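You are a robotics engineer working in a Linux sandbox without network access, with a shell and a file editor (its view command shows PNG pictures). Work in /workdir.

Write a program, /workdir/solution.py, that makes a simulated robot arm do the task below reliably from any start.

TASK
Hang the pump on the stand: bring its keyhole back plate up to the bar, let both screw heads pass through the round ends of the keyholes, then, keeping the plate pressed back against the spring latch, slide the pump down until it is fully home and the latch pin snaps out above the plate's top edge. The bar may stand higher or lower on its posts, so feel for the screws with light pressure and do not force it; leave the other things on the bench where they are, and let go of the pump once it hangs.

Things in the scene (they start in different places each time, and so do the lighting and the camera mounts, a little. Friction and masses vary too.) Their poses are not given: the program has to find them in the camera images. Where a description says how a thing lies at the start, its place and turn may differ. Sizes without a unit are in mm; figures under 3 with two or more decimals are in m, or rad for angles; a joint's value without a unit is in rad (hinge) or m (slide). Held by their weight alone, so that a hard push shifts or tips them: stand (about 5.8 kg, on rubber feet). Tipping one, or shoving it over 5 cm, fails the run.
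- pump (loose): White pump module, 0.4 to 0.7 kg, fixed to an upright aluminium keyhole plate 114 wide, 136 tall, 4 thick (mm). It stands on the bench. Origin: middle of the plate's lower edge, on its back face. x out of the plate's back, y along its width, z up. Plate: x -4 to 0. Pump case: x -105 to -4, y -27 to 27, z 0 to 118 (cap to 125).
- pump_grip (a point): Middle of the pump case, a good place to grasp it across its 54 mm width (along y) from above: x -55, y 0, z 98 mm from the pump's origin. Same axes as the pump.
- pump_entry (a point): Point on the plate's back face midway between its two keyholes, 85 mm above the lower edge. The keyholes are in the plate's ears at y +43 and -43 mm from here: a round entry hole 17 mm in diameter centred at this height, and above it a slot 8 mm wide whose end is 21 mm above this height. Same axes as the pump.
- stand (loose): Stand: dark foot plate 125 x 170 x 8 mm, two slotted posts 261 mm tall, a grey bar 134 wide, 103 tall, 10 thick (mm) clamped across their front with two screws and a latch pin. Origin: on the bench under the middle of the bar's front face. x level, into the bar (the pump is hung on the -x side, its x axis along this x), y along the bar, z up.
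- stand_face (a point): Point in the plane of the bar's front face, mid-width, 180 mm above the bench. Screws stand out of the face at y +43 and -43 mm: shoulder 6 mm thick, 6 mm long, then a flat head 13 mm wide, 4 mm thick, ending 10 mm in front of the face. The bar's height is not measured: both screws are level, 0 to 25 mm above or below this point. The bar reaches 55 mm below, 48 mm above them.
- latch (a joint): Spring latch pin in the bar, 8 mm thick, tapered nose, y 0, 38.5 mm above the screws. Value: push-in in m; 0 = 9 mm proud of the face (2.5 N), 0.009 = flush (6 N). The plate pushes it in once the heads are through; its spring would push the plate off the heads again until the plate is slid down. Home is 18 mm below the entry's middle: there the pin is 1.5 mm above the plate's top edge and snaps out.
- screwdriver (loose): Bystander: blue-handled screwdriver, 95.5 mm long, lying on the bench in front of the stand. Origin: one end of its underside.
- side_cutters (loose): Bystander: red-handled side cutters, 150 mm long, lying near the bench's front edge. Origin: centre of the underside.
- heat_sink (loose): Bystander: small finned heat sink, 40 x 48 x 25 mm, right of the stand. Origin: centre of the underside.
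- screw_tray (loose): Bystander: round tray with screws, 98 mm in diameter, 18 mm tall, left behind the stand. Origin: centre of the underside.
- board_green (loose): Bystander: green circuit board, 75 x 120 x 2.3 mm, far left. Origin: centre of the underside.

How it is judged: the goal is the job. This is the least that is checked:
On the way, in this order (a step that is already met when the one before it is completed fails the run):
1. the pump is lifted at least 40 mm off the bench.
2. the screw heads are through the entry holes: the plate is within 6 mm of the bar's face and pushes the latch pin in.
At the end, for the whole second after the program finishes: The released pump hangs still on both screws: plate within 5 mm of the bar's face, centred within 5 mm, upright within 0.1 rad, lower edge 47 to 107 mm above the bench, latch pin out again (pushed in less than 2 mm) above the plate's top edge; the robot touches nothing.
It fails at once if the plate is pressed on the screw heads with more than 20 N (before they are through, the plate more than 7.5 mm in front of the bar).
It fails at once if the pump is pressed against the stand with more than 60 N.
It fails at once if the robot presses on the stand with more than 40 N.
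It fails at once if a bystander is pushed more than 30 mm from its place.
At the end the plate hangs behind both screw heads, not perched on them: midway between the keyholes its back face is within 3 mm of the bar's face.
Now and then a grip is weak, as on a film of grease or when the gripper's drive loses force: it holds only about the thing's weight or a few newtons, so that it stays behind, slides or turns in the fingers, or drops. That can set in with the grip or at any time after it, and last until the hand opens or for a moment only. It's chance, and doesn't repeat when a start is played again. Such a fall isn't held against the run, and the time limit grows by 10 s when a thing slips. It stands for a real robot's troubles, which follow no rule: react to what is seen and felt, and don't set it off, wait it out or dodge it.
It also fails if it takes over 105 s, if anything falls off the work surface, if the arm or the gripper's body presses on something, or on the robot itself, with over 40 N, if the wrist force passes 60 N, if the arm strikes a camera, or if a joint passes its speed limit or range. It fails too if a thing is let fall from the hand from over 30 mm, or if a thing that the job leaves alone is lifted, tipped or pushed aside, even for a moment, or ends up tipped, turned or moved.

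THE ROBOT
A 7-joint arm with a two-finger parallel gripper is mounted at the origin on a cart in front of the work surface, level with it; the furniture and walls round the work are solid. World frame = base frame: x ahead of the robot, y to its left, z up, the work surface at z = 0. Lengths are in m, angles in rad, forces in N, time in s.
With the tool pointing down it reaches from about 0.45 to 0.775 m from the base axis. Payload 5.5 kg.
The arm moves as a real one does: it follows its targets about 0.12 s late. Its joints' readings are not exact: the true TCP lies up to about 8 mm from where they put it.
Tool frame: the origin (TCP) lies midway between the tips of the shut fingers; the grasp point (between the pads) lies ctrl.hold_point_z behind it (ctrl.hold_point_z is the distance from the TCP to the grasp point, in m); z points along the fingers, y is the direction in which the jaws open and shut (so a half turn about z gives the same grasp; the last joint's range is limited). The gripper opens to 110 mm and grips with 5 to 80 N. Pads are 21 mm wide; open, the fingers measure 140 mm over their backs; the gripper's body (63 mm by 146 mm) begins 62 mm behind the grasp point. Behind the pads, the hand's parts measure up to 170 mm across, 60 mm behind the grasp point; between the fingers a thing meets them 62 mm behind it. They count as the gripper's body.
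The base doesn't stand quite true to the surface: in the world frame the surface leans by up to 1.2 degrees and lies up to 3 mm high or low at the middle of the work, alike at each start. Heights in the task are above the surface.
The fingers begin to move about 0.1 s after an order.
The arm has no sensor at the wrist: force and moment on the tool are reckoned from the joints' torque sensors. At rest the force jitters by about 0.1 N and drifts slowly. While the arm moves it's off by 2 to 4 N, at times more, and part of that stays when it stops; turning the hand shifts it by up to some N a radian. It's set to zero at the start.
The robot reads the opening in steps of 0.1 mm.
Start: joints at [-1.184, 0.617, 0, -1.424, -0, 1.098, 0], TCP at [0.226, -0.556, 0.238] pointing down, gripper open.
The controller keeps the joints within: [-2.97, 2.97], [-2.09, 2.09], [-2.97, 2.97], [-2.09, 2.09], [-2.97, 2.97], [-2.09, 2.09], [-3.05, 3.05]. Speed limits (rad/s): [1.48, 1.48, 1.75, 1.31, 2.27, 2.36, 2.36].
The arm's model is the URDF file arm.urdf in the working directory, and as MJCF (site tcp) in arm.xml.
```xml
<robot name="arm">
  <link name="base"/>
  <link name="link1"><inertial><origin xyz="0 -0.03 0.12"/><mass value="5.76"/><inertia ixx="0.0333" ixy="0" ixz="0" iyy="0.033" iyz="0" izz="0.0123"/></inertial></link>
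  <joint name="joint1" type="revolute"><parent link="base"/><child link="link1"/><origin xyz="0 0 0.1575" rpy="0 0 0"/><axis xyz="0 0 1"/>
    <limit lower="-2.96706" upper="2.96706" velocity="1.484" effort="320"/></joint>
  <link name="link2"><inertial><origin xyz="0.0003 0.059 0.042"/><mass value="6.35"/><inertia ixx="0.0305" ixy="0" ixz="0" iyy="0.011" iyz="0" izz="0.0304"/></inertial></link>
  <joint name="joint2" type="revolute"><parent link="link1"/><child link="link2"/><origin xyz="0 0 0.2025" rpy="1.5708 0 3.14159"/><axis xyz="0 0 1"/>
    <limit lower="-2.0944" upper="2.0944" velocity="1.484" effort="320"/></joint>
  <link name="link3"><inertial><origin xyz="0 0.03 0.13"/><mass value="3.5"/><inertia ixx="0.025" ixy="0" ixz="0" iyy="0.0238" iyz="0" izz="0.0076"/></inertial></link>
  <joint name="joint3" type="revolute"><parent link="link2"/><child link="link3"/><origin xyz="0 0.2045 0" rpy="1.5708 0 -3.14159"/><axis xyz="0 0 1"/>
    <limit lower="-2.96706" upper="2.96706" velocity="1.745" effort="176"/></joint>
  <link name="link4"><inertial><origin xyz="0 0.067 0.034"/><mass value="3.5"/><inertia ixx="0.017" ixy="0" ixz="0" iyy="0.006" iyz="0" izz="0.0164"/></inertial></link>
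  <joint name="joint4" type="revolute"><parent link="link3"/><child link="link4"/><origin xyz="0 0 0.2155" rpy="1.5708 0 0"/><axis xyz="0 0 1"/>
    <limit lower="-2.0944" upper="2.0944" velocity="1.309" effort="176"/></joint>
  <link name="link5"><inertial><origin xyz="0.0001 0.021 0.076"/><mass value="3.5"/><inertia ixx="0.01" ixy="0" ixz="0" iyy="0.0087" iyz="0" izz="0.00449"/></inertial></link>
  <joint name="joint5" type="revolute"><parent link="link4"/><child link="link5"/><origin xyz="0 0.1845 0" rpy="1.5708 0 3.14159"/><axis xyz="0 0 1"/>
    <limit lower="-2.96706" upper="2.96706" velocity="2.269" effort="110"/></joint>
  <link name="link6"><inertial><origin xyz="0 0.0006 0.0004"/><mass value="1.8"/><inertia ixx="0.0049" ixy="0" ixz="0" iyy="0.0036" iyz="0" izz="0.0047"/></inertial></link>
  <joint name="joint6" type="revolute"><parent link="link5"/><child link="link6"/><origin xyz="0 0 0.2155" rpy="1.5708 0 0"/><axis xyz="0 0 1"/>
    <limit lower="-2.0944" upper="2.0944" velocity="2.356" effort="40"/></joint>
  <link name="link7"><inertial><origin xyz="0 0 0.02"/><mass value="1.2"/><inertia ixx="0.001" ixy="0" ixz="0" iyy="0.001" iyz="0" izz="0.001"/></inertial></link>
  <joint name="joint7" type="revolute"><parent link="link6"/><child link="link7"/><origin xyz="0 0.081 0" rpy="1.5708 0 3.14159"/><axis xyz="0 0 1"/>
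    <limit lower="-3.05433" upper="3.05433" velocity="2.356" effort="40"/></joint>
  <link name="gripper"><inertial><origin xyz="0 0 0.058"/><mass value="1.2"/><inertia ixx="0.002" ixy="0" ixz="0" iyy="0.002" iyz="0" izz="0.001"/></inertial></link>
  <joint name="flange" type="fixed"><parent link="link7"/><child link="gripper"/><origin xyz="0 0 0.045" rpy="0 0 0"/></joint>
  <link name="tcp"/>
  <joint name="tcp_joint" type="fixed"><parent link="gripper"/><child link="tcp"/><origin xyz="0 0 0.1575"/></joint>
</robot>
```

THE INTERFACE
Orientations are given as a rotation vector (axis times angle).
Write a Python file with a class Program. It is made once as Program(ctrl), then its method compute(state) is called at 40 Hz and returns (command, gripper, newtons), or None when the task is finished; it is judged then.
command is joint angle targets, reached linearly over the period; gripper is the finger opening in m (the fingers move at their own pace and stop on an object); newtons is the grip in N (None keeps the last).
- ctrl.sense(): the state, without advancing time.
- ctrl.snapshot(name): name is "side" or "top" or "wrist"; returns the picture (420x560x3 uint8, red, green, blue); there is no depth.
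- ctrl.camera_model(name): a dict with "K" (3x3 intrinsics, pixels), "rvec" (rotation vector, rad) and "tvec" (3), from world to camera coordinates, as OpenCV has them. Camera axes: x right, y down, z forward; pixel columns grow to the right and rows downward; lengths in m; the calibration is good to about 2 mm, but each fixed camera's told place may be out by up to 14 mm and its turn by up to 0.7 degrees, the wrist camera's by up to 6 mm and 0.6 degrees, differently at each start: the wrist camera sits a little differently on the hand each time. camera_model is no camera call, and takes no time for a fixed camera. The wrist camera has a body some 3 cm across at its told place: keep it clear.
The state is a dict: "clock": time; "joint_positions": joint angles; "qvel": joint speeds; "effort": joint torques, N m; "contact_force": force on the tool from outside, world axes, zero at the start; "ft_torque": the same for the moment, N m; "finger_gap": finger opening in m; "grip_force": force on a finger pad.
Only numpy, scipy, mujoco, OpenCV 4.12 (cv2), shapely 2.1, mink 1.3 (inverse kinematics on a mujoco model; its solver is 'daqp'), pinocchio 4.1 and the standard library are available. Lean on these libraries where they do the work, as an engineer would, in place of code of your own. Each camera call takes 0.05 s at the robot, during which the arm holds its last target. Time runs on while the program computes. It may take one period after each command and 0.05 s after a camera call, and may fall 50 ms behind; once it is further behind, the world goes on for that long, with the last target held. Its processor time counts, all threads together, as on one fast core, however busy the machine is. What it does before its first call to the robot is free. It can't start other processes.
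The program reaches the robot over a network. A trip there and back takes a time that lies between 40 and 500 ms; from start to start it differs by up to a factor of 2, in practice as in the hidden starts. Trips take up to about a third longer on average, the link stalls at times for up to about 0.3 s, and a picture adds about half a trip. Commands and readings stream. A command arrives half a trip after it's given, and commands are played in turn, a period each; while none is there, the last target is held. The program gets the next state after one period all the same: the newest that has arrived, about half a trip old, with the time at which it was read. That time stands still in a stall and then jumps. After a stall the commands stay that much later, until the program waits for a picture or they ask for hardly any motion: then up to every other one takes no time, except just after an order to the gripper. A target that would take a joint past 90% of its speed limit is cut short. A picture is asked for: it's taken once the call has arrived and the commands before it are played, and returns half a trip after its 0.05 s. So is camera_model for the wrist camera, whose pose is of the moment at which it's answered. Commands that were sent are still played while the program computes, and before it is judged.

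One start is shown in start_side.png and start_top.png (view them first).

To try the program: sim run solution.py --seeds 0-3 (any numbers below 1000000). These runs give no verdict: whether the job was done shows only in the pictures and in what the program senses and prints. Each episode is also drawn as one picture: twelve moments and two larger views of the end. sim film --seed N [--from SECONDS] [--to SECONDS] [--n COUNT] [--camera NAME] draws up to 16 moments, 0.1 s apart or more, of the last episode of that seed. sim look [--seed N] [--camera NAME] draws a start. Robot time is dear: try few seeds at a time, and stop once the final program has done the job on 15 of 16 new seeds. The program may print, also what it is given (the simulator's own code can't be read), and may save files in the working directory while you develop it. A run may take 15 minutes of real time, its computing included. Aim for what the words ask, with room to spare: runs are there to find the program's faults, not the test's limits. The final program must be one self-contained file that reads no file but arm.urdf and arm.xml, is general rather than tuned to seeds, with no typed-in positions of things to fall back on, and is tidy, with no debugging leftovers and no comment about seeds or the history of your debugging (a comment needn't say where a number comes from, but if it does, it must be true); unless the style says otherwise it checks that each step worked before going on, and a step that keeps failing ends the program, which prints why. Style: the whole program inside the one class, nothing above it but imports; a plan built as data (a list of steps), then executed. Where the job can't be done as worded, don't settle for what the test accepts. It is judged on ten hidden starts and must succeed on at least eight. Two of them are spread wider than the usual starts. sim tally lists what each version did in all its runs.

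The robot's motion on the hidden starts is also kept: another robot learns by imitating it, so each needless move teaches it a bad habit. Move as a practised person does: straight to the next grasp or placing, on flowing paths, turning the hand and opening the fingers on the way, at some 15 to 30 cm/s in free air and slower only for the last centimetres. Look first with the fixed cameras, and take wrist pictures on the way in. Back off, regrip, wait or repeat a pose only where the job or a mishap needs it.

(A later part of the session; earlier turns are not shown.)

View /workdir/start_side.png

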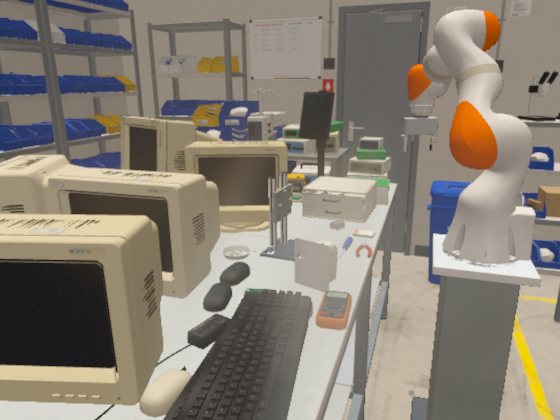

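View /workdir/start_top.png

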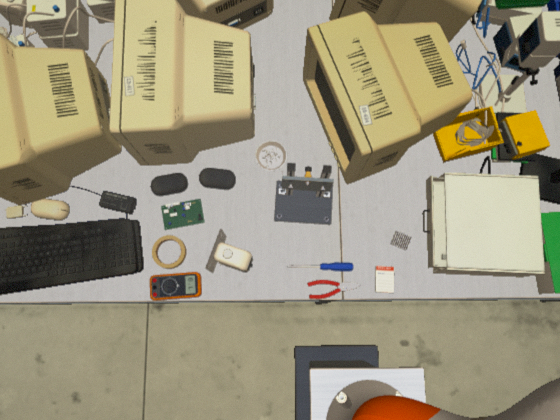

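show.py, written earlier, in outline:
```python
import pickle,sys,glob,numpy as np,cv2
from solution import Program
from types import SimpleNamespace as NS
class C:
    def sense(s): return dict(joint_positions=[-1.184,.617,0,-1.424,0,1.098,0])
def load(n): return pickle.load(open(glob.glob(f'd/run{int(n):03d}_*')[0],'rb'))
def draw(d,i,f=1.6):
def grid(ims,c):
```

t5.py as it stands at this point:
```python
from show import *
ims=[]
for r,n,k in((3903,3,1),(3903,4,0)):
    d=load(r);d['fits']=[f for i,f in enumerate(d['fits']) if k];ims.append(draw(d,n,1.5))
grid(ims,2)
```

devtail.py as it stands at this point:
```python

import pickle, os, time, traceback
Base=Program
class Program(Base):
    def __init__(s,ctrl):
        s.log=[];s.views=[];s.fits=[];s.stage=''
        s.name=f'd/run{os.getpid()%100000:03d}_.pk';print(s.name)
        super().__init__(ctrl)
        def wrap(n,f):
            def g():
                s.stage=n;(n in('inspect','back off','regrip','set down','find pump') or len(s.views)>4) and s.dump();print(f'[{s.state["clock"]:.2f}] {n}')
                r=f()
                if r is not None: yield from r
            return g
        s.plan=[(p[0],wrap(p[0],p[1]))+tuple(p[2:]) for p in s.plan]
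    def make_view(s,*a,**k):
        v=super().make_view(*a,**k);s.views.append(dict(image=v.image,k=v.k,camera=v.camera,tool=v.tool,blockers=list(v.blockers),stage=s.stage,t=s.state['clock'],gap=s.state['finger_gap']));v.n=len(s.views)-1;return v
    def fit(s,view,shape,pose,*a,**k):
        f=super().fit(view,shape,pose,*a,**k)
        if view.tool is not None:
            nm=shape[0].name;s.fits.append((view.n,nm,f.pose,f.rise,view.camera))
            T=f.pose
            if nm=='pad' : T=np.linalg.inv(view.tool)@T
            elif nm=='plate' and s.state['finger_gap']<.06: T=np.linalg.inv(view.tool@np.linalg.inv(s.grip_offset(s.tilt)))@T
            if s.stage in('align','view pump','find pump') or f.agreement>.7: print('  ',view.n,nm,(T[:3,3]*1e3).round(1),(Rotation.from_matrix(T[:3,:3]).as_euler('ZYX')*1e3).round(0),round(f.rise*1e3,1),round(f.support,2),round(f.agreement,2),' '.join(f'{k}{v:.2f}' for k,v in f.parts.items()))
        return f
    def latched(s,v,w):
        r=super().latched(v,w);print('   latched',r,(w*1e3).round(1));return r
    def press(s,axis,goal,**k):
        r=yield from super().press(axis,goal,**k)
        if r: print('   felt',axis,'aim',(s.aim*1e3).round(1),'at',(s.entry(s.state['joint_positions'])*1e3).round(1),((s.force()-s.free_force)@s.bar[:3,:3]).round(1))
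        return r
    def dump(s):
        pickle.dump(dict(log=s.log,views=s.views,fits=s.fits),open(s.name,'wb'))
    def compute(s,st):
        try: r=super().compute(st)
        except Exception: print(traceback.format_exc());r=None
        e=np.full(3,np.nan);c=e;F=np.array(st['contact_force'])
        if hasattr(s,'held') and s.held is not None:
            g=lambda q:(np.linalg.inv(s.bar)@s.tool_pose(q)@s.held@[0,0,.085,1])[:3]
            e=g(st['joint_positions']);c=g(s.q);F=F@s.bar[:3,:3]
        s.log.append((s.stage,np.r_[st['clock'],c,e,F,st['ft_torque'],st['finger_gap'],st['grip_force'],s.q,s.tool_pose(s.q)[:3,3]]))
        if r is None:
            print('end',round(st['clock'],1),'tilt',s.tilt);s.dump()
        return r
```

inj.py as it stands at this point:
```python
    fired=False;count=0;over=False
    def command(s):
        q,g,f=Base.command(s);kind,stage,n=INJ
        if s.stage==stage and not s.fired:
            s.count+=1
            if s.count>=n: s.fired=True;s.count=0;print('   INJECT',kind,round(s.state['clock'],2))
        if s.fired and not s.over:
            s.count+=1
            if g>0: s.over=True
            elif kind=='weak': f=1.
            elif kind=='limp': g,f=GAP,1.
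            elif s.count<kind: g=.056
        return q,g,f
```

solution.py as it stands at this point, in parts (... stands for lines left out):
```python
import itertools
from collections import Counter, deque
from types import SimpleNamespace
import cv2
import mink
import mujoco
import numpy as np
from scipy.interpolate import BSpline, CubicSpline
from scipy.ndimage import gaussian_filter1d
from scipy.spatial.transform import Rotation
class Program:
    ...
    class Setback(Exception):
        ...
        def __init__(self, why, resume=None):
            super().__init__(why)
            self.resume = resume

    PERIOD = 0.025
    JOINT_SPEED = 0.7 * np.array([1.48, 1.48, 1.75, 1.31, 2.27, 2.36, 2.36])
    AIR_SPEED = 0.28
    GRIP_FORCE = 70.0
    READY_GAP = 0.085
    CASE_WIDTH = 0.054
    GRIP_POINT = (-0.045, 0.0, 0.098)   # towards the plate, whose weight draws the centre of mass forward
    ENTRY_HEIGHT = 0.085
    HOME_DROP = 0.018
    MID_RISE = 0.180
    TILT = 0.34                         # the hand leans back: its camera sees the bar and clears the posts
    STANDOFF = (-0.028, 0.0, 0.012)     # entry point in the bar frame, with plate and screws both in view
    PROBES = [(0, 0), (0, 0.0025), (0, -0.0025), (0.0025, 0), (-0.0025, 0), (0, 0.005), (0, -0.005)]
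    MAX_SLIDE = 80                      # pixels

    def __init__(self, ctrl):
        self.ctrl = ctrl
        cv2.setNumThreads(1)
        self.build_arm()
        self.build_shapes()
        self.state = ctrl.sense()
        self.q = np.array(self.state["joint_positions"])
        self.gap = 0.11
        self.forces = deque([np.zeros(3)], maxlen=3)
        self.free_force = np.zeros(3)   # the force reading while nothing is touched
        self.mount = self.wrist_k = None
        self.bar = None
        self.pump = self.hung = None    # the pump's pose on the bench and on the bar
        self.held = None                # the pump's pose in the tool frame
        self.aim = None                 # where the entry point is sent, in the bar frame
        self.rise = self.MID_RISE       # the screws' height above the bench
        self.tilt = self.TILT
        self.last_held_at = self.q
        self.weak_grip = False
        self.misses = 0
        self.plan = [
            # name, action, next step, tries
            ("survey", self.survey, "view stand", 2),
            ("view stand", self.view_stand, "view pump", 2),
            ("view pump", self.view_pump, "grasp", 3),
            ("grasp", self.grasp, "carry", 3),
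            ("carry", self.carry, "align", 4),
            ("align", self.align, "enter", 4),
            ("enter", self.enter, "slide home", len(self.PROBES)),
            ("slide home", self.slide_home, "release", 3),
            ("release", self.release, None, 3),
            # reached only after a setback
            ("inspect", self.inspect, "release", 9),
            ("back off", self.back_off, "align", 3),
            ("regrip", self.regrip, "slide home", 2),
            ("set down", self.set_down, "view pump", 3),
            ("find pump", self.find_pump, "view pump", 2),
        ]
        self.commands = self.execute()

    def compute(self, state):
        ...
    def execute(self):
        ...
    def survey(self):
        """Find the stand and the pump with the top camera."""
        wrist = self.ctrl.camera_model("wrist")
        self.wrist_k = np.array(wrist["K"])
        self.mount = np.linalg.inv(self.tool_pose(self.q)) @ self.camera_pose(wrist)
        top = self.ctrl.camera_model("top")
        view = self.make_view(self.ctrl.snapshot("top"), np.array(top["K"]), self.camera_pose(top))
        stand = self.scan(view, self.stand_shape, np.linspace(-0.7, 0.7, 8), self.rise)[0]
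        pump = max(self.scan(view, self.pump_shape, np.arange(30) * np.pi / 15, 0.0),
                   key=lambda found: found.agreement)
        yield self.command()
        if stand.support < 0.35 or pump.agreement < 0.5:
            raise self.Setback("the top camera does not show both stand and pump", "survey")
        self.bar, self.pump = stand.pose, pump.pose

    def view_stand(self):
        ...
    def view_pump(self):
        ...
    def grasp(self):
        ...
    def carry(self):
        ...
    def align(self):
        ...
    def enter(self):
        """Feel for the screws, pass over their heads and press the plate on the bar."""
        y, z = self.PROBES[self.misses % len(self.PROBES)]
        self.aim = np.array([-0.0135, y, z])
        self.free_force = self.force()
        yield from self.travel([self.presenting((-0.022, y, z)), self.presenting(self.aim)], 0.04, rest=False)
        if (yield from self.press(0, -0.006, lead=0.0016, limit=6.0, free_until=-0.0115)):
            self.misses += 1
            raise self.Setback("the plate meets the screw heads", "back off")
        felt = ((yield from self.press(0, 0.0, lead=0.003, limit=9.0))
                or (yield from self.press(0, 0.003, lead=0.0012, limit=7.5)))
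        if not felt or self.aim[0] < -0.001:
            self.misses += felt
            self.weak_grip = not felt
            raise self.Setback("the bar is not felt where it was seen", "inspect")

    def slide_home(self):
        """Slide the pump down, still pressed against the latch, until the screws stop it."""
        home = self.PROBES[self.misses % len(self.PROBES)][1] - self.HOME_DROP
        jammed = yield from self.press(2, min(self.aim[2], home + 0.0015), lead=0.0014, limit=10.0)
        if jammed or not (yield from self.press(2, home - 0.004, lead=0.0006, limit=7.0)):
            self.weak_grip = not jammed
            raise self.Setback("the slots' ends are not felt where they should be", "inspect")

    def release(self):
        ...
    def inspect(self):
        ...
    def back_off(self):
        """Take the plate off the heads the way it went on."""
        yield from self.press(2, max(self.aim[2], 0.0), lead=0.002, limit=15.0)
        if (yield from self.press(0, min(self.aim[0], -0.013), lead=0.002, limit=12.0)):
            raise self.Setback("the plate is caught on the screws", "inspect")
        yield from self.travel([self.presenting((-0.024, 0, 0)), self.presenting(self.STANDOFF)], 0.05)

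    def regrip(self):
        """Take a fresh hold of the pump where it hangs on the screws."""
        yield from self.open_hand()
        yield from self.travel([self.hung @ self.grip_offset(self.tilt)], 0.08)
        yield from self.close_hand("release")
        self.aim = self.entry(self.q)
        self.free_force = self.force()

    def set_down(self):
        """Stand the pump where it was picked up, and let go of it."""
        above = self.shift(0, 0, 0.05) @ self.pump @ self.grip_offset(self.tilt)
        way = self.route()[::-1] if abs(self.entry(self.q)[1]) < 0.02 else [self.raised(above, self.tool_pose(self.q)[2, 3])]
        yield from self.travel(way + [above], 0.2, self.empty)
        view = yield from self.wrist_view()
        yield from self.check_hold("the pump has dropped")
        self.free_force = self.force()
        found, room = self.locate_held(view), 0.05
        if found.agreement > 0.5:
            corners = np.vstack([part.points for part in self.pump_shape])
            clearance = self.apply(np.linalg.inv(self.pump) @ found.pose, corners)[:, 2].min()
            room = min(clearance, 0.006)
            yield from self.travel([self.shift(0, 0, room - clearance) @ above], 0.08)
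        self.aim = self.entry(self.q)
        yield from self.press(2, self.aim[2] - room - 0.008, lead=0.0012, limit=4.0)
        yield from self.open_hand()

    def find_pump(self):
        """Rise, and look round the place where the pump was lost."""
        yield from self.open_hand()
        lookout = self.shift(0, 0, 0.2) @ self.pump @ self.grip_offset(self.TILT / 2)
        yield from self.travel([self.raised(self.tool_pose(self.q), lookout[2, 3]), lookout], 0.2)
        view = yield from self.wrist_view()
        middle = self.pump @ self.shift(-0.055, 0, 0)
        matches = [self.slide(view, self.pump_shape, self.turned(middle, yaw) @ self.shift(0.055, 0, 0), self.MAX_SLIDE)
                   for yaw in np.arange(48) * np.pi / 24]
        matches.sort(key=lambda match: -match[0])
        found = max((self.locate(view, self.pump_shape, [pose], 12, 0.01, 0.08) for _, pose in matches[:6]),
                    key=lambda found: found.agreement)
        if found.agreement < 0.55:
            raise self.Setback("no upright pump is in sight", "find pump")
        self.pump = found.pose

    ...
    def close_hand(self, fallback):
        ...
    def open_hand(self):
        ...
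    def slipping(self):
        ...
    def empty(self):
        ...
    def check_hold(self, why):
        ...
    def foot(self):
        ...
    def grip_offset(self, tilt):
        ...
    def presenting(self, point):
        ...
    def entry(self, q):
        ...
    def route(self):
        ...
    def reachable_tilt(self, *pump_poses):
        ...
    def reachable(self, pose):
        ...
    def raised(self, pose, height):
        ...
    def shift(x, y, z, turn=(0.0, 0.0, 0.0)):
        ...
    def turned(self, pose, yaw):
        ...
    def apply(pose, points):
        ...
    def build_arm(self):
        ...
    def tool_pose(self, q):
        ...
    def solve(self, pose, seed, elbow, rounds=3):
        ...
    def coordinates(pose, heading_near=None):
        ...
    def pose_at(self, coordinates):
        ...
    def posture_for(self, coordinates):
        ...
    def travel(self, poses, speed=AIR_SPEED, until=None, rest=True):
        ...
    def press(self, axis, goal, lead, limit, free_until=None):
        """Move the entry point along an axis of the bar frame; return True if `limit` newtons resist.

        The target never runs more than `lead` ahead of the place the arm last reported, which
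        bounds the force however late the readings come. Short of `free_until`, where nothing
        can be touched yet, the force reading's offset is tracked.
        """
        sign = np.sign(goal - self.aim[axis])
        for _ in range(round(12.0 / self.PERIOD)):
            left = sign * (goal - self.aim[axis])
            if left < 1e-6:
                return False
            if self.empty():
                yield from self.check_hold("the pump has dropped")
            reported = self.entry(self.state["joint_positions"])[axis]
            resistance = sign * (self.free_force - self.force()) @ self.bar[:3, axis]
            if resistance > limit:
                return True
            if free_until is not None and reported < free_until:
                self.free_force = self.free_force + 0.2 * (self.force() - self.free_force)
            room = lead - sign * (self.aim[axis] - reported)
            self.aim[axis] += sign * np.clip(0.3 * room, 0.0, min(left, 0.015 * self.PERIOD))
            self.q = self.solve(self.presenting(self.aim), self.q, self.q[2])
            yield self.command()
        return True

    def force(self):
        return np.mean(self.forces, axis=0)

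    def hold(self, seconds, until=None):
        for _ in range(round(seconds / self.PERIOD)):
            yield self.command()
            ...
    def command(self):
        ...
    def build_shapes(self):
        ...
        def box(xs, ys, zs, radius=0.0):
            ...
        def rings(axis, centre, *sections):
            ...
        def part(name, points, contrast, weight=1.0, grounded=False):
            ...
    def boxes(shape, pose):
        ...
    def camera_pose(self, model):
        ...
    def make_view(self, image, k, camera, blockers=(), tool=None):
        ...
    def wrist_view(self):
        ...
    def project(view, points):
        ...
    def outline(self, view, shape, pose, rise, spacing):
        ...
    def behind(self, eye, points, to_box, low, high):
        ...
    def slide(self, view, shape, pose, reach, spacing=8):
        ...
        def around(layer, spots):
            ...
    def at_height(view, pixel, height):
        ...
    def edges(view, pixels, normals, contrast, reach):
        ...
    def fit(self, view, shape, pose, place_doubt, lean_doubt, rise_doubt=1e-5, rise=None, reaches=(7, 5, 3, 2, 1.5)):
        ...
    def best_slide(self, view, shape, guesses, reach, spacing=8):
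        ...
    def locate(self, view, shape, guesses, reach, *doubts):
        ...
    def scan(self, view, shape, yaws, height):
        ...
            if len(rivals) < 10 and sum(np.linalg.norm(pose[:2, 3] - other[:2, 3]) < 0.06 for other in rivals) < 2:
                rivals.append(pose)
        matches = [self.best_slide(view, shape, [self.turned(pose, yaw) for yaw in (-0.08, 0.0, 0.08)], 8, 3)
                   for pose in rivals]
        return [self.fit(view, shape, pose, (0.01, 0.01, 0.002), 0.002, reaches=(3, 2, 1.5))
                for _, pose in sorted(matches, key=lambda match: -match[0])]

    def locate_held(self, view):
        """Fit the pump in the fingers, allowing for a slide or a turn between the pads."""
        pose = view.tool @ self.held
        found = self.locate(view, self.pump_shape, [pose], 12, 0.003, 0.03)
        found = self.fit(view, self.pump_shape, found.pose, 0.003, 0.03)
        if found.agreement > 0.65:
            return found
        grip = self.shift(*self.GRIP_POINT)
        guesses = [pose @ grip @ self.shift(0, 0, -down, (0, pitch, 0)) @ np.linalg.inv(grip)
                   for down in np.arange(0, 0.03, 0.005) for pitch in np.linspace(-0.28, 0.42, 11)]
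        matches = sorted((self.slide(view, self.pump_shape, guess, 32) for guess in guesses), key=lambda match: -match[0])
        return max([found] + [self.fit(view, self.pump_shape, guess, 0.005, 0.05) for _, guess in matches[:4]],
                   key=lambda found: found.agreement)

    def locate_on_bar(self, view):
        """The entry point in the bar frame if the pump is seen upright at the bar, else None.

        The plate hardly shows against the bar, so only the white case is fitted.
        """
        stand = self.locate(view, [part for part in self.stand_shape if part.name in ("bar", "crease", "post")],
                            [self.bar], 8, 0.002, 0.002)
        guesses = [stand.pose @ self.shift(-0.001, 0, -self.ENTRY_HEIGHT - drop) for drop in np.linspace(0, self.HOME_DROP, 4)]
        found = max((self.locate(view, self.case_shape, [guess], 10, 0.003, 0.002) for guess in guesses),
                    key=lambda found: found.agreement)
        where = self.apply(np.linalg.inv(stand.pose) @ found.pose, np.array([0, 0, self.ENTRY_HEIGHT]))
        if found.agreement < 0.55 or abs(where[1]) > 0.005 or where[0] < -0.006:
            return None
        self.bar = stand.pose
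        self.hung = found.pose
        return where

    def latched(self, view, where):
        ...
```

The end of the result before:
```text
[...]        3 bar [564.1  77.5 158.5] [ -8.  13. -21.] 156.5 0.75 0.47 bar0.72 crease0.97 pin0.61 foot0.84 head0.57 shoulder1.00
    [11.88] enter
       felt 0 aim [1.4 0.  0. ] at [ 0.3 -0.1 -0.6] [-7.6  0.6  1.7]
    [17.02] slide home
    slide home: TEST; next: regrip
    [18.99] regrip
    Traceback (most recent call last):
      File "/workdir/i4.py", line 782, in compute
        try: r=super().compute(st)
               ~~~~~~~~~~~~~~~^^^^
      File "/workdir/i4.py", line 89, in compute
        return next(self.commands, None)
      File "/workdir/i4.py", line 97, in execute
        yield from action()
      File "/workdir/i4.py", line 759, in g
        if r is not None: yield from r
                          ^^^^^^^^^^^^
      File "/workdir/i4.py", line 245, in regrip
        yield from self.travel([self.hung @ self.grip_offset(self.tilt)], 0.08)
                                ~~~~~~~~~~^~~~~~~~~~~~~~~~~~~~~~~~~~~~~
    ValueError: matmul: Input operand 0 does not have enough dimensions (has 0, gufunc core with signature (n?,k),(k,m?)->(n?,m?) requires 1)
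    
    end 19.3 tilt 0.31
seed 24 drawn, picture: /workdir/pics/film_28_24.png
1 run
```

```bash
cd /workdir; cat > t5.py <<'E'
from show import *
ims=[]
for r,n,k in((4025,4,1),(4025,5,0),(4005,4,1),(4005,3,0)):
    d=load(r);d['fits']=[f for i,f in enumerate(d['fits']) if k];ims.append(draw(d,n,1.5))
grid(ims,2)
E
python t5.py; python show.py 4025 t 14.8 21.2 8
```

View /workdir/v.png

```text
enter  14.88   -4.4   -0.0    0.0 |   -6.9    0.0   -0.4 |  -3.4  -1.0  -4.1 | -0.32  1.35  0.00 | 53.0 70
enter  15.09   -3.2   -0.0    0.0 |   -5.8    0.0   -0.4 |  -3.9  -0.8  -4.1 | -0.30  1.43 -0.01 | 53.0 70
enter  15.29   -1.7   -0.0    0.0 |   -4.3    0.0   -0.5 |  -2.8  -0.7  -5.0 | -0.32  1.40  0.08 | 53.6 5
enter  15.47   -0.4   -0.0    0.0 |   -3.1    0.0   -0.6 |  -4.7  -1.6  -3.7 | -0.46  1.51  0.03 | 53.6 3
enter  15.69    0.0   -0.0    0.0 |   -1.0    0.0   -0.0 |  -0.4  -1.1   0.9 | -0.32  0.60  0.01 | 53.8 0
enter  15.88    0.9   -0.0    0.0 |   -0.1    0.0    0.0 |  -0.1  -1.2   0.9 | -0.35  0.56  0.07 | 53.8 0
enter  16.09    1.5   -0.0    0.0 |    0.5    0.0    0.0 |   0.0  -1.0   0.8 | -0.28  0.52  0.08 | 53.8 0
enter  16.29    2.2   -0.0    0.0 |    1.2    0.0   -0.0 |   0.2  -1.1   0.7 | -0.25  0.48  0.12 | 53.8 0
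enter  16.49    2.9   -0.0    0.0 |    1.9    0.0    0.0 |   0.2  -0.9   0.5 | -0.21  0.47  0.09 | 53.8 0
back o 16.69    2.6    0.0    0.0 |    2.6    0.0   -0.0 |   0.3  -1.0   0.7 | -0.25  0.48  0.09 | 53.8 0
back o 17.21    1.1    0.0    0.0 |    3.0   -0.0    0.0 |   0.5  -0.9   0.5 | -0.23  0.49  0.06 | 53.8 0
back o 17.41    0.0    0.0    0.0 |    1.6   -0.0   -0.0 |   0.2  -0.8   0.6 | -0.22  0.48  0.10 | 53.8 0
back o 17.60   -1.0    0.0    0.0 |    0.8    0.0    0.0 |   0.6  -0.7   0.6 | -0.22  0.44  0.12 | 53.8 0
back o 17.79   -2.0    0.0    0.0 |   -0.3   -0.0   -0.0 |   0.8  -0.8   0.9 | -0.22  0.42  0.15 | 53.8 0
back o 18.01   -3.1    0.0    0.0 |   -1.4    0.0    0.0 |   0.7  -0.4   0.8 | -0.17  0.44  0.10 | 53.8 0
back o 18.18   -4.1    0.0    0.0 |   -2.3   -0.0   -0.0 |   0.7  -0.3   0.5 | -0.15  0.41  0.12 | 53.8 0
back o 18.41   -5.2    0.0    0.0 |   -3.5   -0.0    0.0 |   1.3  -0.4   1.0 | -0.20  0.37  0.19 | 53.8 0
back o 18.60   -6.2    0.0    0.0 |   -4.5   -0.0    0.0 |   1.7  -0.5   0.7 | -0.16  0.27  0.26 | 53.8 0
back o 18.81   -7.3    0.0    0.0 |   -5.6    0.0    0.0 |   1.6  -0.5   0.8 | -0.18  0.29  0.24 | 53.8 0
back o 18.90   -8.0    0.0   -0.0 |   -6.0   -0.0   -0.0 |   1.6  -0.4   0.5 | -0.14  0.30  0.24 | 53.8 0
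back o 19.20   -9.1    0.0    0.0 |   -7.3   -0.0   -0.0 |   1.6  -0.1   0.5 | -0.09  0.29  0.20 | 53.8 0
back o 19.41   -9.9    0.0    0.0 |   -8.2    0.0   -0.0 |   1.3   0.1   0.4 | -0.05  0.33  0.17 | 53.8 0
back o 19.61  -11.0    0.0    0.0 |   -9.3    0.0   -0.0 |   1.6   0.0   0.2 | -0.03  0.29  0.21 | 53.8 0
back o 19.81  -11.9    0.0    0.0 |  -10.2    0.0    0.0 |   1.2   0.2   0.1 |  0.01  0.33  0.15 | 53.8 0
back o 20.01  -12.9    0.0    0.0 |  -11.2   -0.0    0.0 |   1.0  -0.3   0.4 | -0.10  0.36  0.16 | 53.8 0
back o 20.21  -13.2   -0.0    0.0 |  -12.1    0.0   -0.0 |   0.9  -0.4   0.2 | -0.09  0.36  0.15 | 53.8 0
back o 20.41  -17.1   -0.0    1.1 |  -13.0    0.0    0.0 |   0.9  -0.2   0.4 | -0.10  0.38  0.13 | 53.8 0
back o 20.61  -24.3   -0.0    6.0 |  -15.0    0.0    0.4 |   1.9  -0.2   0.1 | -0.07  0.28  0.21 | 53.8 0
back o 20.71  -27.7   -0.0   11.2 |  -18.0    0.0    1.5 |   1.7  -0.0  -0.1 | -0.04  0.28  0.21 | 53.8 0
back o 21.00  -28.0   -0.0   12.0 |  -25.2   -0.0    7.3 |   1.6  -0.5  -0.0 | -0.11  0.29  0.23 | 53.8 0
```

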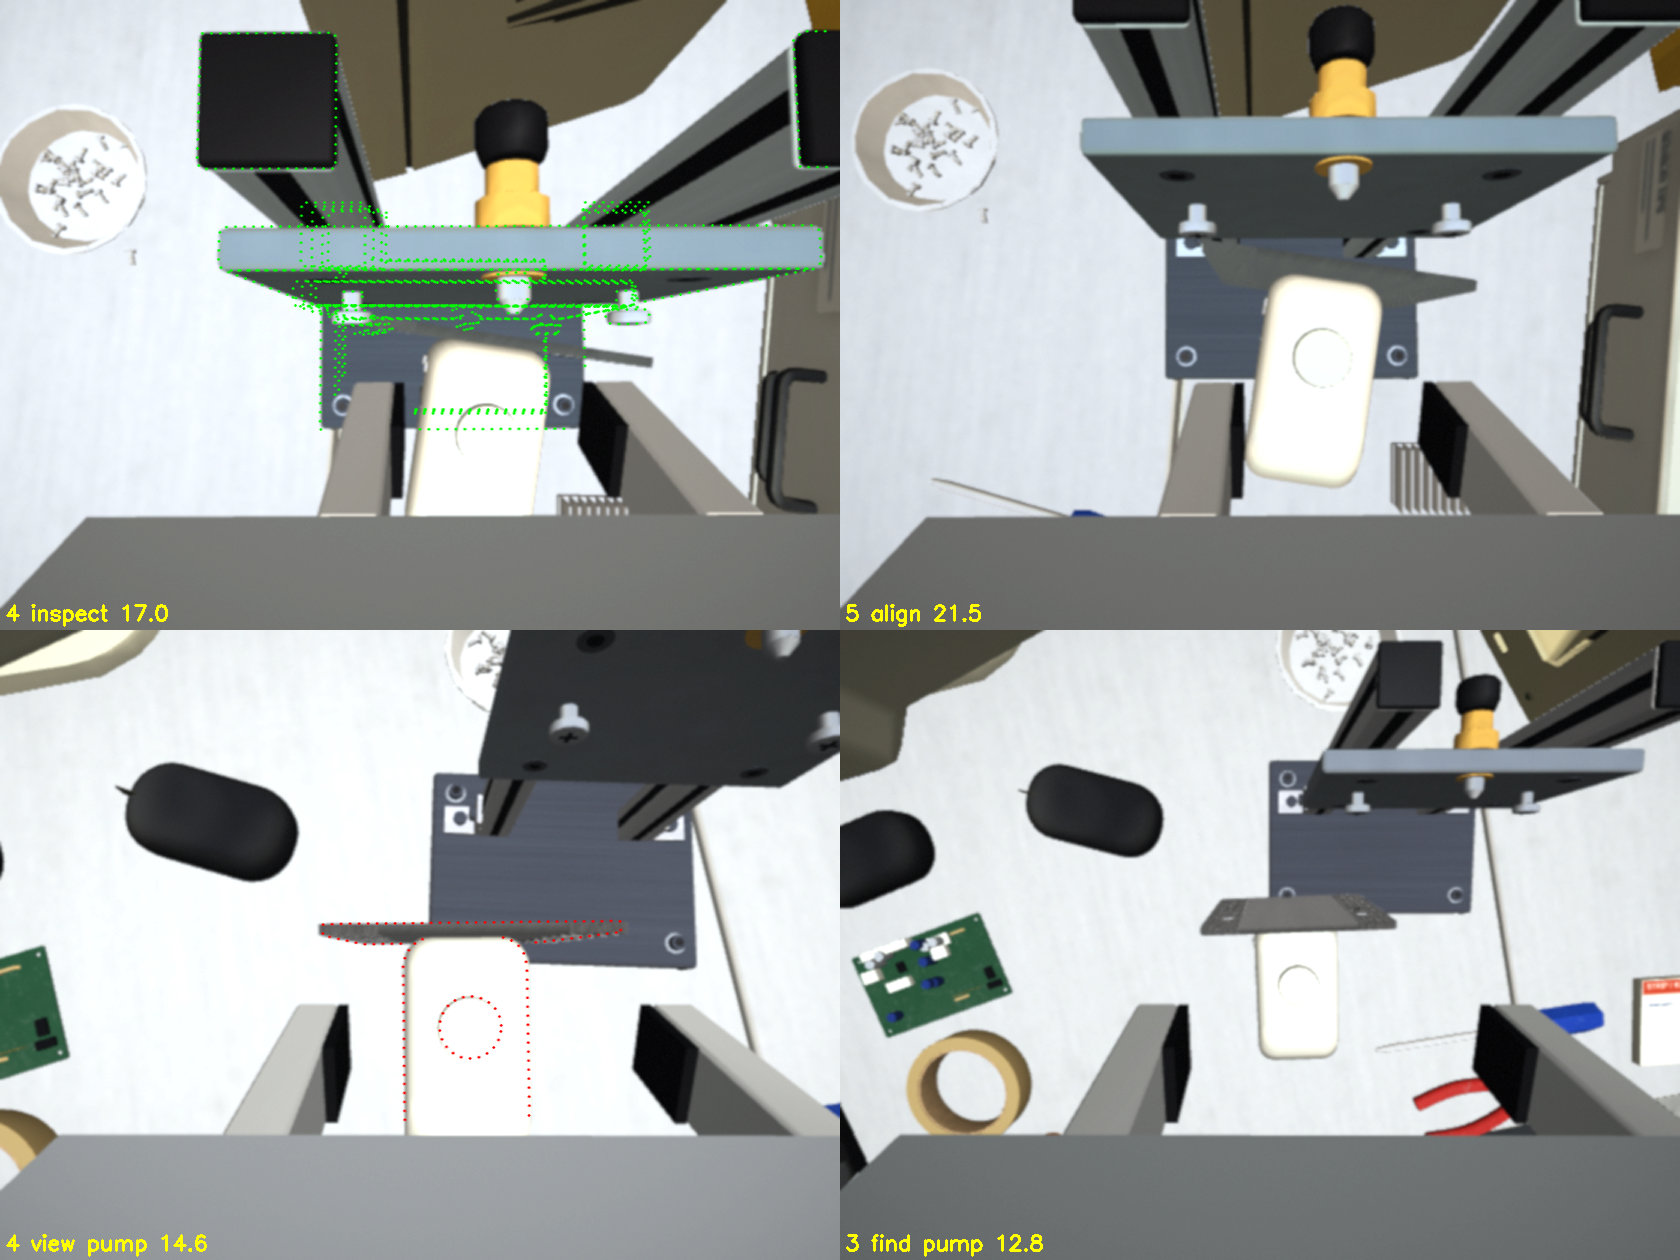

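```bash
cd /workdir; export OMP_NUM_THREADS=1 OPENBLAS_NUM_THREADS=1; python - <<'E'
exec(open('ed.py').read())
rep("        self.aim = None                 # where the entry point is sent, in the bar frame\n","")
rep('''        self.aim = np.array([-0.0135, y, z])
''','')
rep("self.presenting(self.aim)], 0.04","self.presenting((-0.0135, y, z))], 0.04")
rep("self.aim[0] < -0.001","self.entry(self.q)[0] < -0.001")
rep("min(self.aim[2], home","min(self.entry(self.q)[2], home")
rep('''        yield from self.press(2, max(self.aim[2], 0.0), lead=0.002, limit=15.0)
        if (yield from self.press(0, min(self.aim[0], -0.013),''','''        x, _, z = self.entry(self.q)
        yield from self.press(2, max(z, 0.0), lead=0.0014, limit=12.0)
        if (yield from self.press(0, min(x, -0.013),''')
rep('''        self.aim = self.entry(self.q)
        self.free_force = self.force()
''','''        self.free_force = self.force()
''')
rep('''        self.aim = self.entry(self.q)
        yield from self.press(2, self.aim[2] - room''','''        yield from self.press(2, self.entry(self.q)[2] - room''')
a=s.index("        sign = np.sign(goal");b=s.index("    def force(")
s=s[:a]+'''        start, origin = self.tool_pose(self.q), self.entry(self.q)[axis]
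        sign, length, gone = np.sign(goal - origin), abs(goal - origin), 0.0
        direction = sign * self.bar[:3, axis]
        for _ in range(round(25.0 / self.PERIOD)):
            if gone >= length:
                return False
            if self.empty():
                yield from self.check_hold("the pump has dropped")
            if (self.free_force - self.force()) @ direction > limit:
                return True
            reported = self.entry(self.state["joint_positions"])[axis]
            if free_until is not None and reported < free_until:
                self.free_force = self.free_force + 0.2 * (self.force() - self.free_force)
            room = sign * (reported - origin) + lead - gone
            gone = min(length, gone + np.clip(0.3 * room, 0.0, self.TOUCH_SPEED * self.PERIOD))
            self.q = self.solve(self.shift(*direction * gone) @ start, self.q, self.q[2])
            yield self.command()
        raise self.Setback("the arm does not follow its targets")

'''+s[b:]
rep("    GRIP_FORCE =","    TOUCH_SPEED = 0.015\n    GRIP_FORCE =")
rep("        self.hung = found.pose\n","        self.hung = self.bar @ self.shift(-0.0015, 0, np.clip(where[2], -self.HOME_DROP, 0) - self.ENTRY_HEIGHT)\n")
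a=s.index("        middle = self.pump @");b=s.index("        if found.agreement < 0.55:\n            raise self.Setback(\"no upright")
s=s[:a]+'''        half = self.make_view(cv2.pyrDown(view.image), view.k * [[0.5], [0.5], [1]], view.camera, view.blockers)
        guesses = [self.pump @ self.shift(x - 0.055, y, 0, (0, 0, yaw)) @ self.shift(0.055, 0, 0)
                   for x, y in itertools.product((-0.08, 0.0, 0.08), repeat=2) for yaw in self.ALL_ROUND]
        found = max((self.locate(view, self.pump_shape, [pose], 8, 0.01, 0.08)
                     for pose in self.scan(half, self.pump_shape, guesses, 32)), key=lambda found: found.agreement)
'''+s[b:]
rep('self.find_pump, "view pump", 2)','self.find_pump, "view pump", 1)')
rep('"no upright pump is in sight", "find pump")','"no upright pump is in sight")')
rep("    MAX_SLIDE = 80 ","    ALL_ROUND = np.arange(30) * np.pi / 15\n    MAX_SLIDE = 64 ")
a=s.index("    def scan(");b=s.index("    def locate_held(")
s=s[:a]+'''    def scan(self, view, shape, guesses, reach):
        """The best matches round many rough guesses, best first, no more than two from one spot."""
        rivals = []
        for _, pose in sorted((self.slide(view, shape, guess, reach, 6) for guess in guesses), key=lambda match: -match[0]):
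            if len(rivals) < 10 and sum(np.linalg.norm(pose[:2, 3] - other[:2, 3]) < 0.06 for other in rivals) < 2:
                rivals.append(pose)
        matches = [self.best_slide(view, shape, [self.turned(pose, yaw) for yaw in (-0.08, 0.0, 0.08)], 8, 3)
                   for pose in rivals]
        return [pose for _, pose in sorted(matches, key=lambda match: -match[0])]

    def search_bench(self, view, shape, yaws, height):
        """Fits of an upright thing anywhere in the arm's reach, from the top picture; best match first."""
        guesses = [self.shift(0.6 * np.cos(bearing), 0.6 * np.sin(bearing), height, (0, 0, yaw))
                   for bearing in np.linspace(-0.9, 0.9, 7) for yaw in yaws]
        return (self.fit(view, shape, pose, (0.01, 0.01, 0.002), 0.002, reaches=(3, 2, 1.5))
                for pose in self.scan(view, shape, guesses, 56))

'''+s[b:]
rep('''        stand = self.scan(view, self.stand_shape, np.linspace(-0.7, 0.7, 8), self.rise)[0]
        pump = max(self.scan(view, self.pump_shape, np.arange(30) * np.pi / 15, 0.0),
                   key=lambda found: found.agreement)''','''        stand = next(self.search_bench(view, self.stand_shape, np.linspace(-0.7, 0.7, 8), self.rise))
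        pump = max(self.search_bench(view, self.pump_shape, self.ALL_ROUND, 0.0), key=lambda found: found.agreement)''')
save()
s=open('devtail.py').read()
s=s.replace("(s.aim*1e3)","(s.entry(s.q)*1e3)")
open('devtail.py','w').write(s)
s=open('inj.py').read()
s=s.replace("elif kind=='limp': g,f=GAP,1.","elif kind=='limp':\n                if s.count<32: g,f=GAP,1.")
open('inj.py','w').write(s)
E
mk(){ (cat solution.py devtail.py inj.py; echo "INJ=$2"; echo "GAP=${3:-0}") > $1.py; }; mk i2 "('limp','enter',135)" .05385
(cat solution.py devtail.py; cat <<'E'
    once=True
    def slide_home(s):
        if s.once:
            s.once=False;yield from s.press(2,-.009,lead=.0014,limit=10.);yield from s.hold(.5);raise s.Setback('TEST','inspect')
        yield from Base.slide_home(s)
E
) > i4.py
(cat solution.py devtail.py; cat <<'E'
    once=True
    def slide_home(s):
        if s.once:
            s.once=False;s.weak_grip=True;raise s.Setback('TEST','inspect')
        yield from Base.slide_home(s)
E
) > i3.py
for k in 2 3 4; do sim run i$k.py --seeds $((20+k)) | grep -v '^    \[.*\(survey\|view stand\)$'; done
```

```text
seed 22: ran (20.6 s, 1.72 s of it while the program computed)
  peaks (forces smoothed over 0.04 s; joint_speed as a share of its limit): {'wrist_N': 7.5, 'joint_speed': 0.65}
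  printed:
    d/run4142_.pk
    [4.25] view pump
       2 plate [558.5 403.2  -6. ] [794.  21.  -4.] 175.4 0.99 0.96 plate1.00 case0.95 cap0.93
    [7.47] grasp
    [9.00] carry
    [11.65] align
       3 plate [-0.3 -0.2  0.3] [-1.  3. -2.] 175.4 0.78 0.74 plate0.79 case0.61 cap0.84
       3 plate [-0.3 -0.2  0.3] [-1.  3. -1.] 175.4 0.78 0.76 plate0.79 case0.63 cap0.85
       3 bar [594.6 -10.3 178.7] [ 65.  15. -18.] 175.6 0.73 0.53 bar0.66 crease0.97 pin0.37 foot1.00 head0.41 shoulder1.00 post0.90
    [12.04] enter
       INJECT limp 15.46
    enter: the pump has dropped; next: find pump
    [16.66] find pump
       4 plate [580.7  -9.2   5.1] [221.  -8.   4.] 175.6 0.33 0.52 plate0.28 case0.68 cap0.59
       4 plate [ 5.785e+02 -1.390e+01 -2.000e-01] [159.   5. -22.] 175.6 0.33 0.55 plate0.28 case0.77 cap0.59
       4 plate [ 672.9 -114.2    9.8] [-1297.   -86.   -14.] 175.6 0.24 0.16 plate0.24 case0.24 cap0.00
       4 plate [ 672.7 -113.4   11.5] [-1289.   -86.   -14.] 175.6 0.25 0.16 plate0.26 case0.23 cap0.00
       4 plate [463.5 -49.8   4.2] [-2779.   -66.    23.] 175.6 0.21 0.16 plate0.20 case0.28 cap0.00
       4 plate [ 590.2 -169.2    7.3] [-1604.   -13.    37.] 175.6 0.43 0.2 plate0.49 case0.11 cap0.00
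       4 plate [462.3 -52.3   4.1] [-2741.   -79.    15.] 175.6 0.21 0.15 plate0.21 case0.24 cap0.00
       4 plate [527.8  50.6   1.9] [1635.   -5.   27.] 175.6 0.55 0.39 plate0.64 case0.29 cap0.22
       4 plate [ 494.2 -130.9    6.1] [-3066.    12.     8.] 175.6 0.29 0.24 plate0.24 case0.46 cap0.00
       4 plate [512.2  52.8   5.6] [1547.   -3.    5.] 175.6 0.29 0.24 plate0.30 case0.30 cap0.11
    find pump: no upright pump is in sight; giving up
    end 18.4 tilt 0.34
seed 22 drawn, picture: /workdir/pics/film_29_22.png
1 run
seed 23: ran (40.84 s, 1.57 s of it while the program computed)
  peaks (forces smoothed over 0.04 s; joint_speed as a share of its limit): {'wrist_N': 22.36, 'joint_speed': 0.7}
  printed:
    d/run4162_.pk
    [4.39] view pump
       2 plate [512.4 253.6  -2.7] [-2.189e+03 -2.500e+01 -1.000e+00] 181.9 0.97 0.82 plate0.98 case0.91 cap0.57
    [7.44] grasp
    [8.98] carry
    [11.41] align
       3 plate [-0.7 -0.6  2.4] [-3.  2. -3.] 181.9 0.75 0.75 plate0.76 case0.54 cap0.94
       3 plate [-0.7 -0.6  2.4] [-3.  2. -2.] 181.9 0.75 0.75 plate0.76 case0.54 cap0.95
       3 bar [577.   48.  183.2] [-206.   16.  -26.] 181.5 0.8 0.57 bar0.75 crease0.95 pin0.61 foot0.93 head0.52 shoulder1.00 post0.93
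    [11.78] enter
       felt 0 aim [ 1.1 -0.   0.1] at [ 0.1 -0.2 -0.5] [-7.6  0.6  1.5]
    [16.27] slide home
    slide home: TEST; next: inspect
    [16.27] inspect
       4 case [574.9  45.8  96.6] [-209.   18.  -24.] 181.5 0.85 0.85 case0.78 cap0.93
       4 case [574.9  45.6  96.5] [-212.   18.  -25.] 181.5 0.84 0.85 case0.77 cap0.92
       4 case [575.4  45.9  91.4] [-209.   17.  -25.] 181.5 0.72 0.72 case0.79 cap0.64
    inspect: the pump is not hooked on; next: back off
    [16.63] back off
    [19.34] align
       5 plate [-0.7 -0.6  2.4] [-3.  2. -2.] 181.5 0.75 0.75 plate0.76 case0.54 cap0.95
       5 plate [-0.7 -0.6  2.4] [-3.  2. -2.] 181.5 0.75 0.74 plate0.76 case0.52 cap0.95
    align: the pump has moved in the fingers; next: set down
    [19.70] set down
       6 plate [-0.3  0.6  2.6] [-0. -1.  9.] 181.5 0.99 0.87 plate1.00 case0.85 cap0.76
       6 plate [-0.3  0.7  2.6] [-0. -1.  9.] 181.5 0.99 0.87 plate1.00 case0.85 cap0.76
       felt 2 aim [-103.2  192.5  -96.8] at [-103.2  192.5  -95.9] [1.2 1.3 4.4]
    [25.01] view pump
       7 plate [512.8 253.1  -2.5] [-2189.   -25.     4.] 181.5 0.96 0.78 plate0.97 case0.90 cap0.45
    [26.26] grasp
    [27.79] carry
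    [30.23] align
       8 plate [-0.6 -1.1  2.2] [-3.  1. -8.] 181.5 0.75 0.76 plate0.76 case0.54 cap0.97
       8 plate [-0.6 -1.1  2.2] [-3.  1. -8.] 181.5 0.75 0.76 plate0.76 case0.53 cap0.97
       8 bar [576.9  48.  183. ] [-205.   16.  -26.] 181.4 0.79 0.56 bar0.74 crease0.95 pin0.64 foot0.88 head0.48 shoulder1.00 post0.94
    [30.58] enter
       felt 0 aim [1.1 0.  0.1] at [ 0.1 -0.1 -0.4] [-7.7  0.4  1.5]
    [34.93] slide home
       felt 2 aim [  1.1   0.  -18.1] at [  0.4  -0.2 -17.8] [-10.6  -1.    7.1]
    [37.83] release
       9 case [571.9  46.8  78.8] [-189.   18.  -25.] 181.4 0.66 0.75 case0.58 cap0.92
       9 case [572.3  45.8  76.2] [-208.   17.  -25.] 181.4 0.8 0.76 case0.85 cap0.67
       latched True [ -1.9  -0.6 -21.8]
    the pump hangs on both screws, latched
    end 39.2 tilt 0.34
seed 23 drawn, picture: /workdir/pics/film_30_23.png
1 run
seed 24: ran (29.33 s, 0.82 s of it while the program computed)
  peaks (forces smoothed over 0.04 s; joint_speed as a share of its limit): {'wrist_N': 36.65, 'joint_speed': 0.7}
  printed:
    d/run4182_.pk
    [4.19] view pump
       2 plate [5.134e+02 2.115e+02 2.000e-01] [-1761.   -33.   -10.] 156.1 0.99 0.91 plate1.00 case0.99 cap0.74
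    [6.83] grasp
    [8.31] carry
    [10.62] align
       3 plate [-0.7  0.5  0.7] [-0.  1.  9.] 156.1 0.72 0.81 plate0.71 case0.84 cap0.89
       3 plate [-0.7  0.6  0.7] [-0.  1.  9.] 156.1 0.72 0.8 plate0.71 case0.81 cap0.89
       3 bar [564.2  77.5 158.4] [ -8.  14. -21.] 156.5 0.75 0.47 bar0.73 crease0.98 pin0.57 foot0.84 head0.61 shoulder1.00
    [11.06] enter
       felt 0 aim [-7.3  0.   0. ] at [-8.7 -0.1 -0.4] [-6.2 -0.3  1.2]
    enter: the plate meets the screw heads; next: back off
    [13.94] back off
    [15.67] align
       4 plate [-2.  -0.  -3.6] [-7.  4.  5.] 156.5 0.62 0.74 plate0.61 case0.75 cap0.85
       4 plate [-2.  -0.1 -3.6] [-7.  4.  5.] 156.5 0.62 0.73 plate0.61 case0.74 cap0.85
       4 bar [564.1  77.5 158.4] [ -8.  13. -20.] 156.7 0.76 0.47 bar0.72 crease0.96 pin0.54 foot0.93 head0.57 shoulder1.00
    [16.08] enter
       felt 0 aim [ 1.4 -0.   0.1] at [ 0.3 -0.1 -0.5] [-7.5 -0.5  1.2]
    [21.46] slide home
    slide home: TEST; next: inspect
    [23.44] inspect
       5 case [563.   73.8  66.5] [-69.  15. -20.] 156.7 0.69 0.73 case0.57 cap0.89
       5 case [563.   76.1  63.8] [  5.  15. -20.] 156.7 0.88 0.89 case0.85 cap0.93
       5 case [563.1  75.4  62.5] [ -4.  15. -20.] 156.7 0.89 0.9 case0.89 cap0.91
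       5 case [563.1  75.2  61.9] [ -6.  15. -20.] 156.7 0.89 0.89 case0.94 cap0.84
       latched False [  0.   -0.4 -11.4]
    inspect: the pump is hooked on but not home; next: regrip
    [23.90] regrip
    [25.38] slide home
       felt 2 aim [ -1.5  -0.  -12.9] at [ -1.4  -0.  -11.8] [-5.5 -0.7 12.1]
    slide home: the slots' ends are not felt where they should be; next: inspect
    [25.69] inspect
       6 case [560.3  76.9  56.6] [  2.  16. -20.] 156.7 0.74 0.74 case0.73 cap0.75
       6 case [560.5  76.3  53.9] [ 11.  16. -20.] 156.7 0.76 0.77 case0.71 cap0.82
       latched True [ -2.1   0.4 -19.4]
    [26.13] release
       7 case [560.6  75.8  52.3] [ -6.  17. -20.] 156.7 0.69 0.71 case0.66 cap0.77
       latched True [ -1.5   0.  -21. ]
    the pump hangs on both screws, latched
    end 27.6 tilt 0.31
seed 24 drawn, picture: /workdir/pics/film_31_24.png
1 run
```

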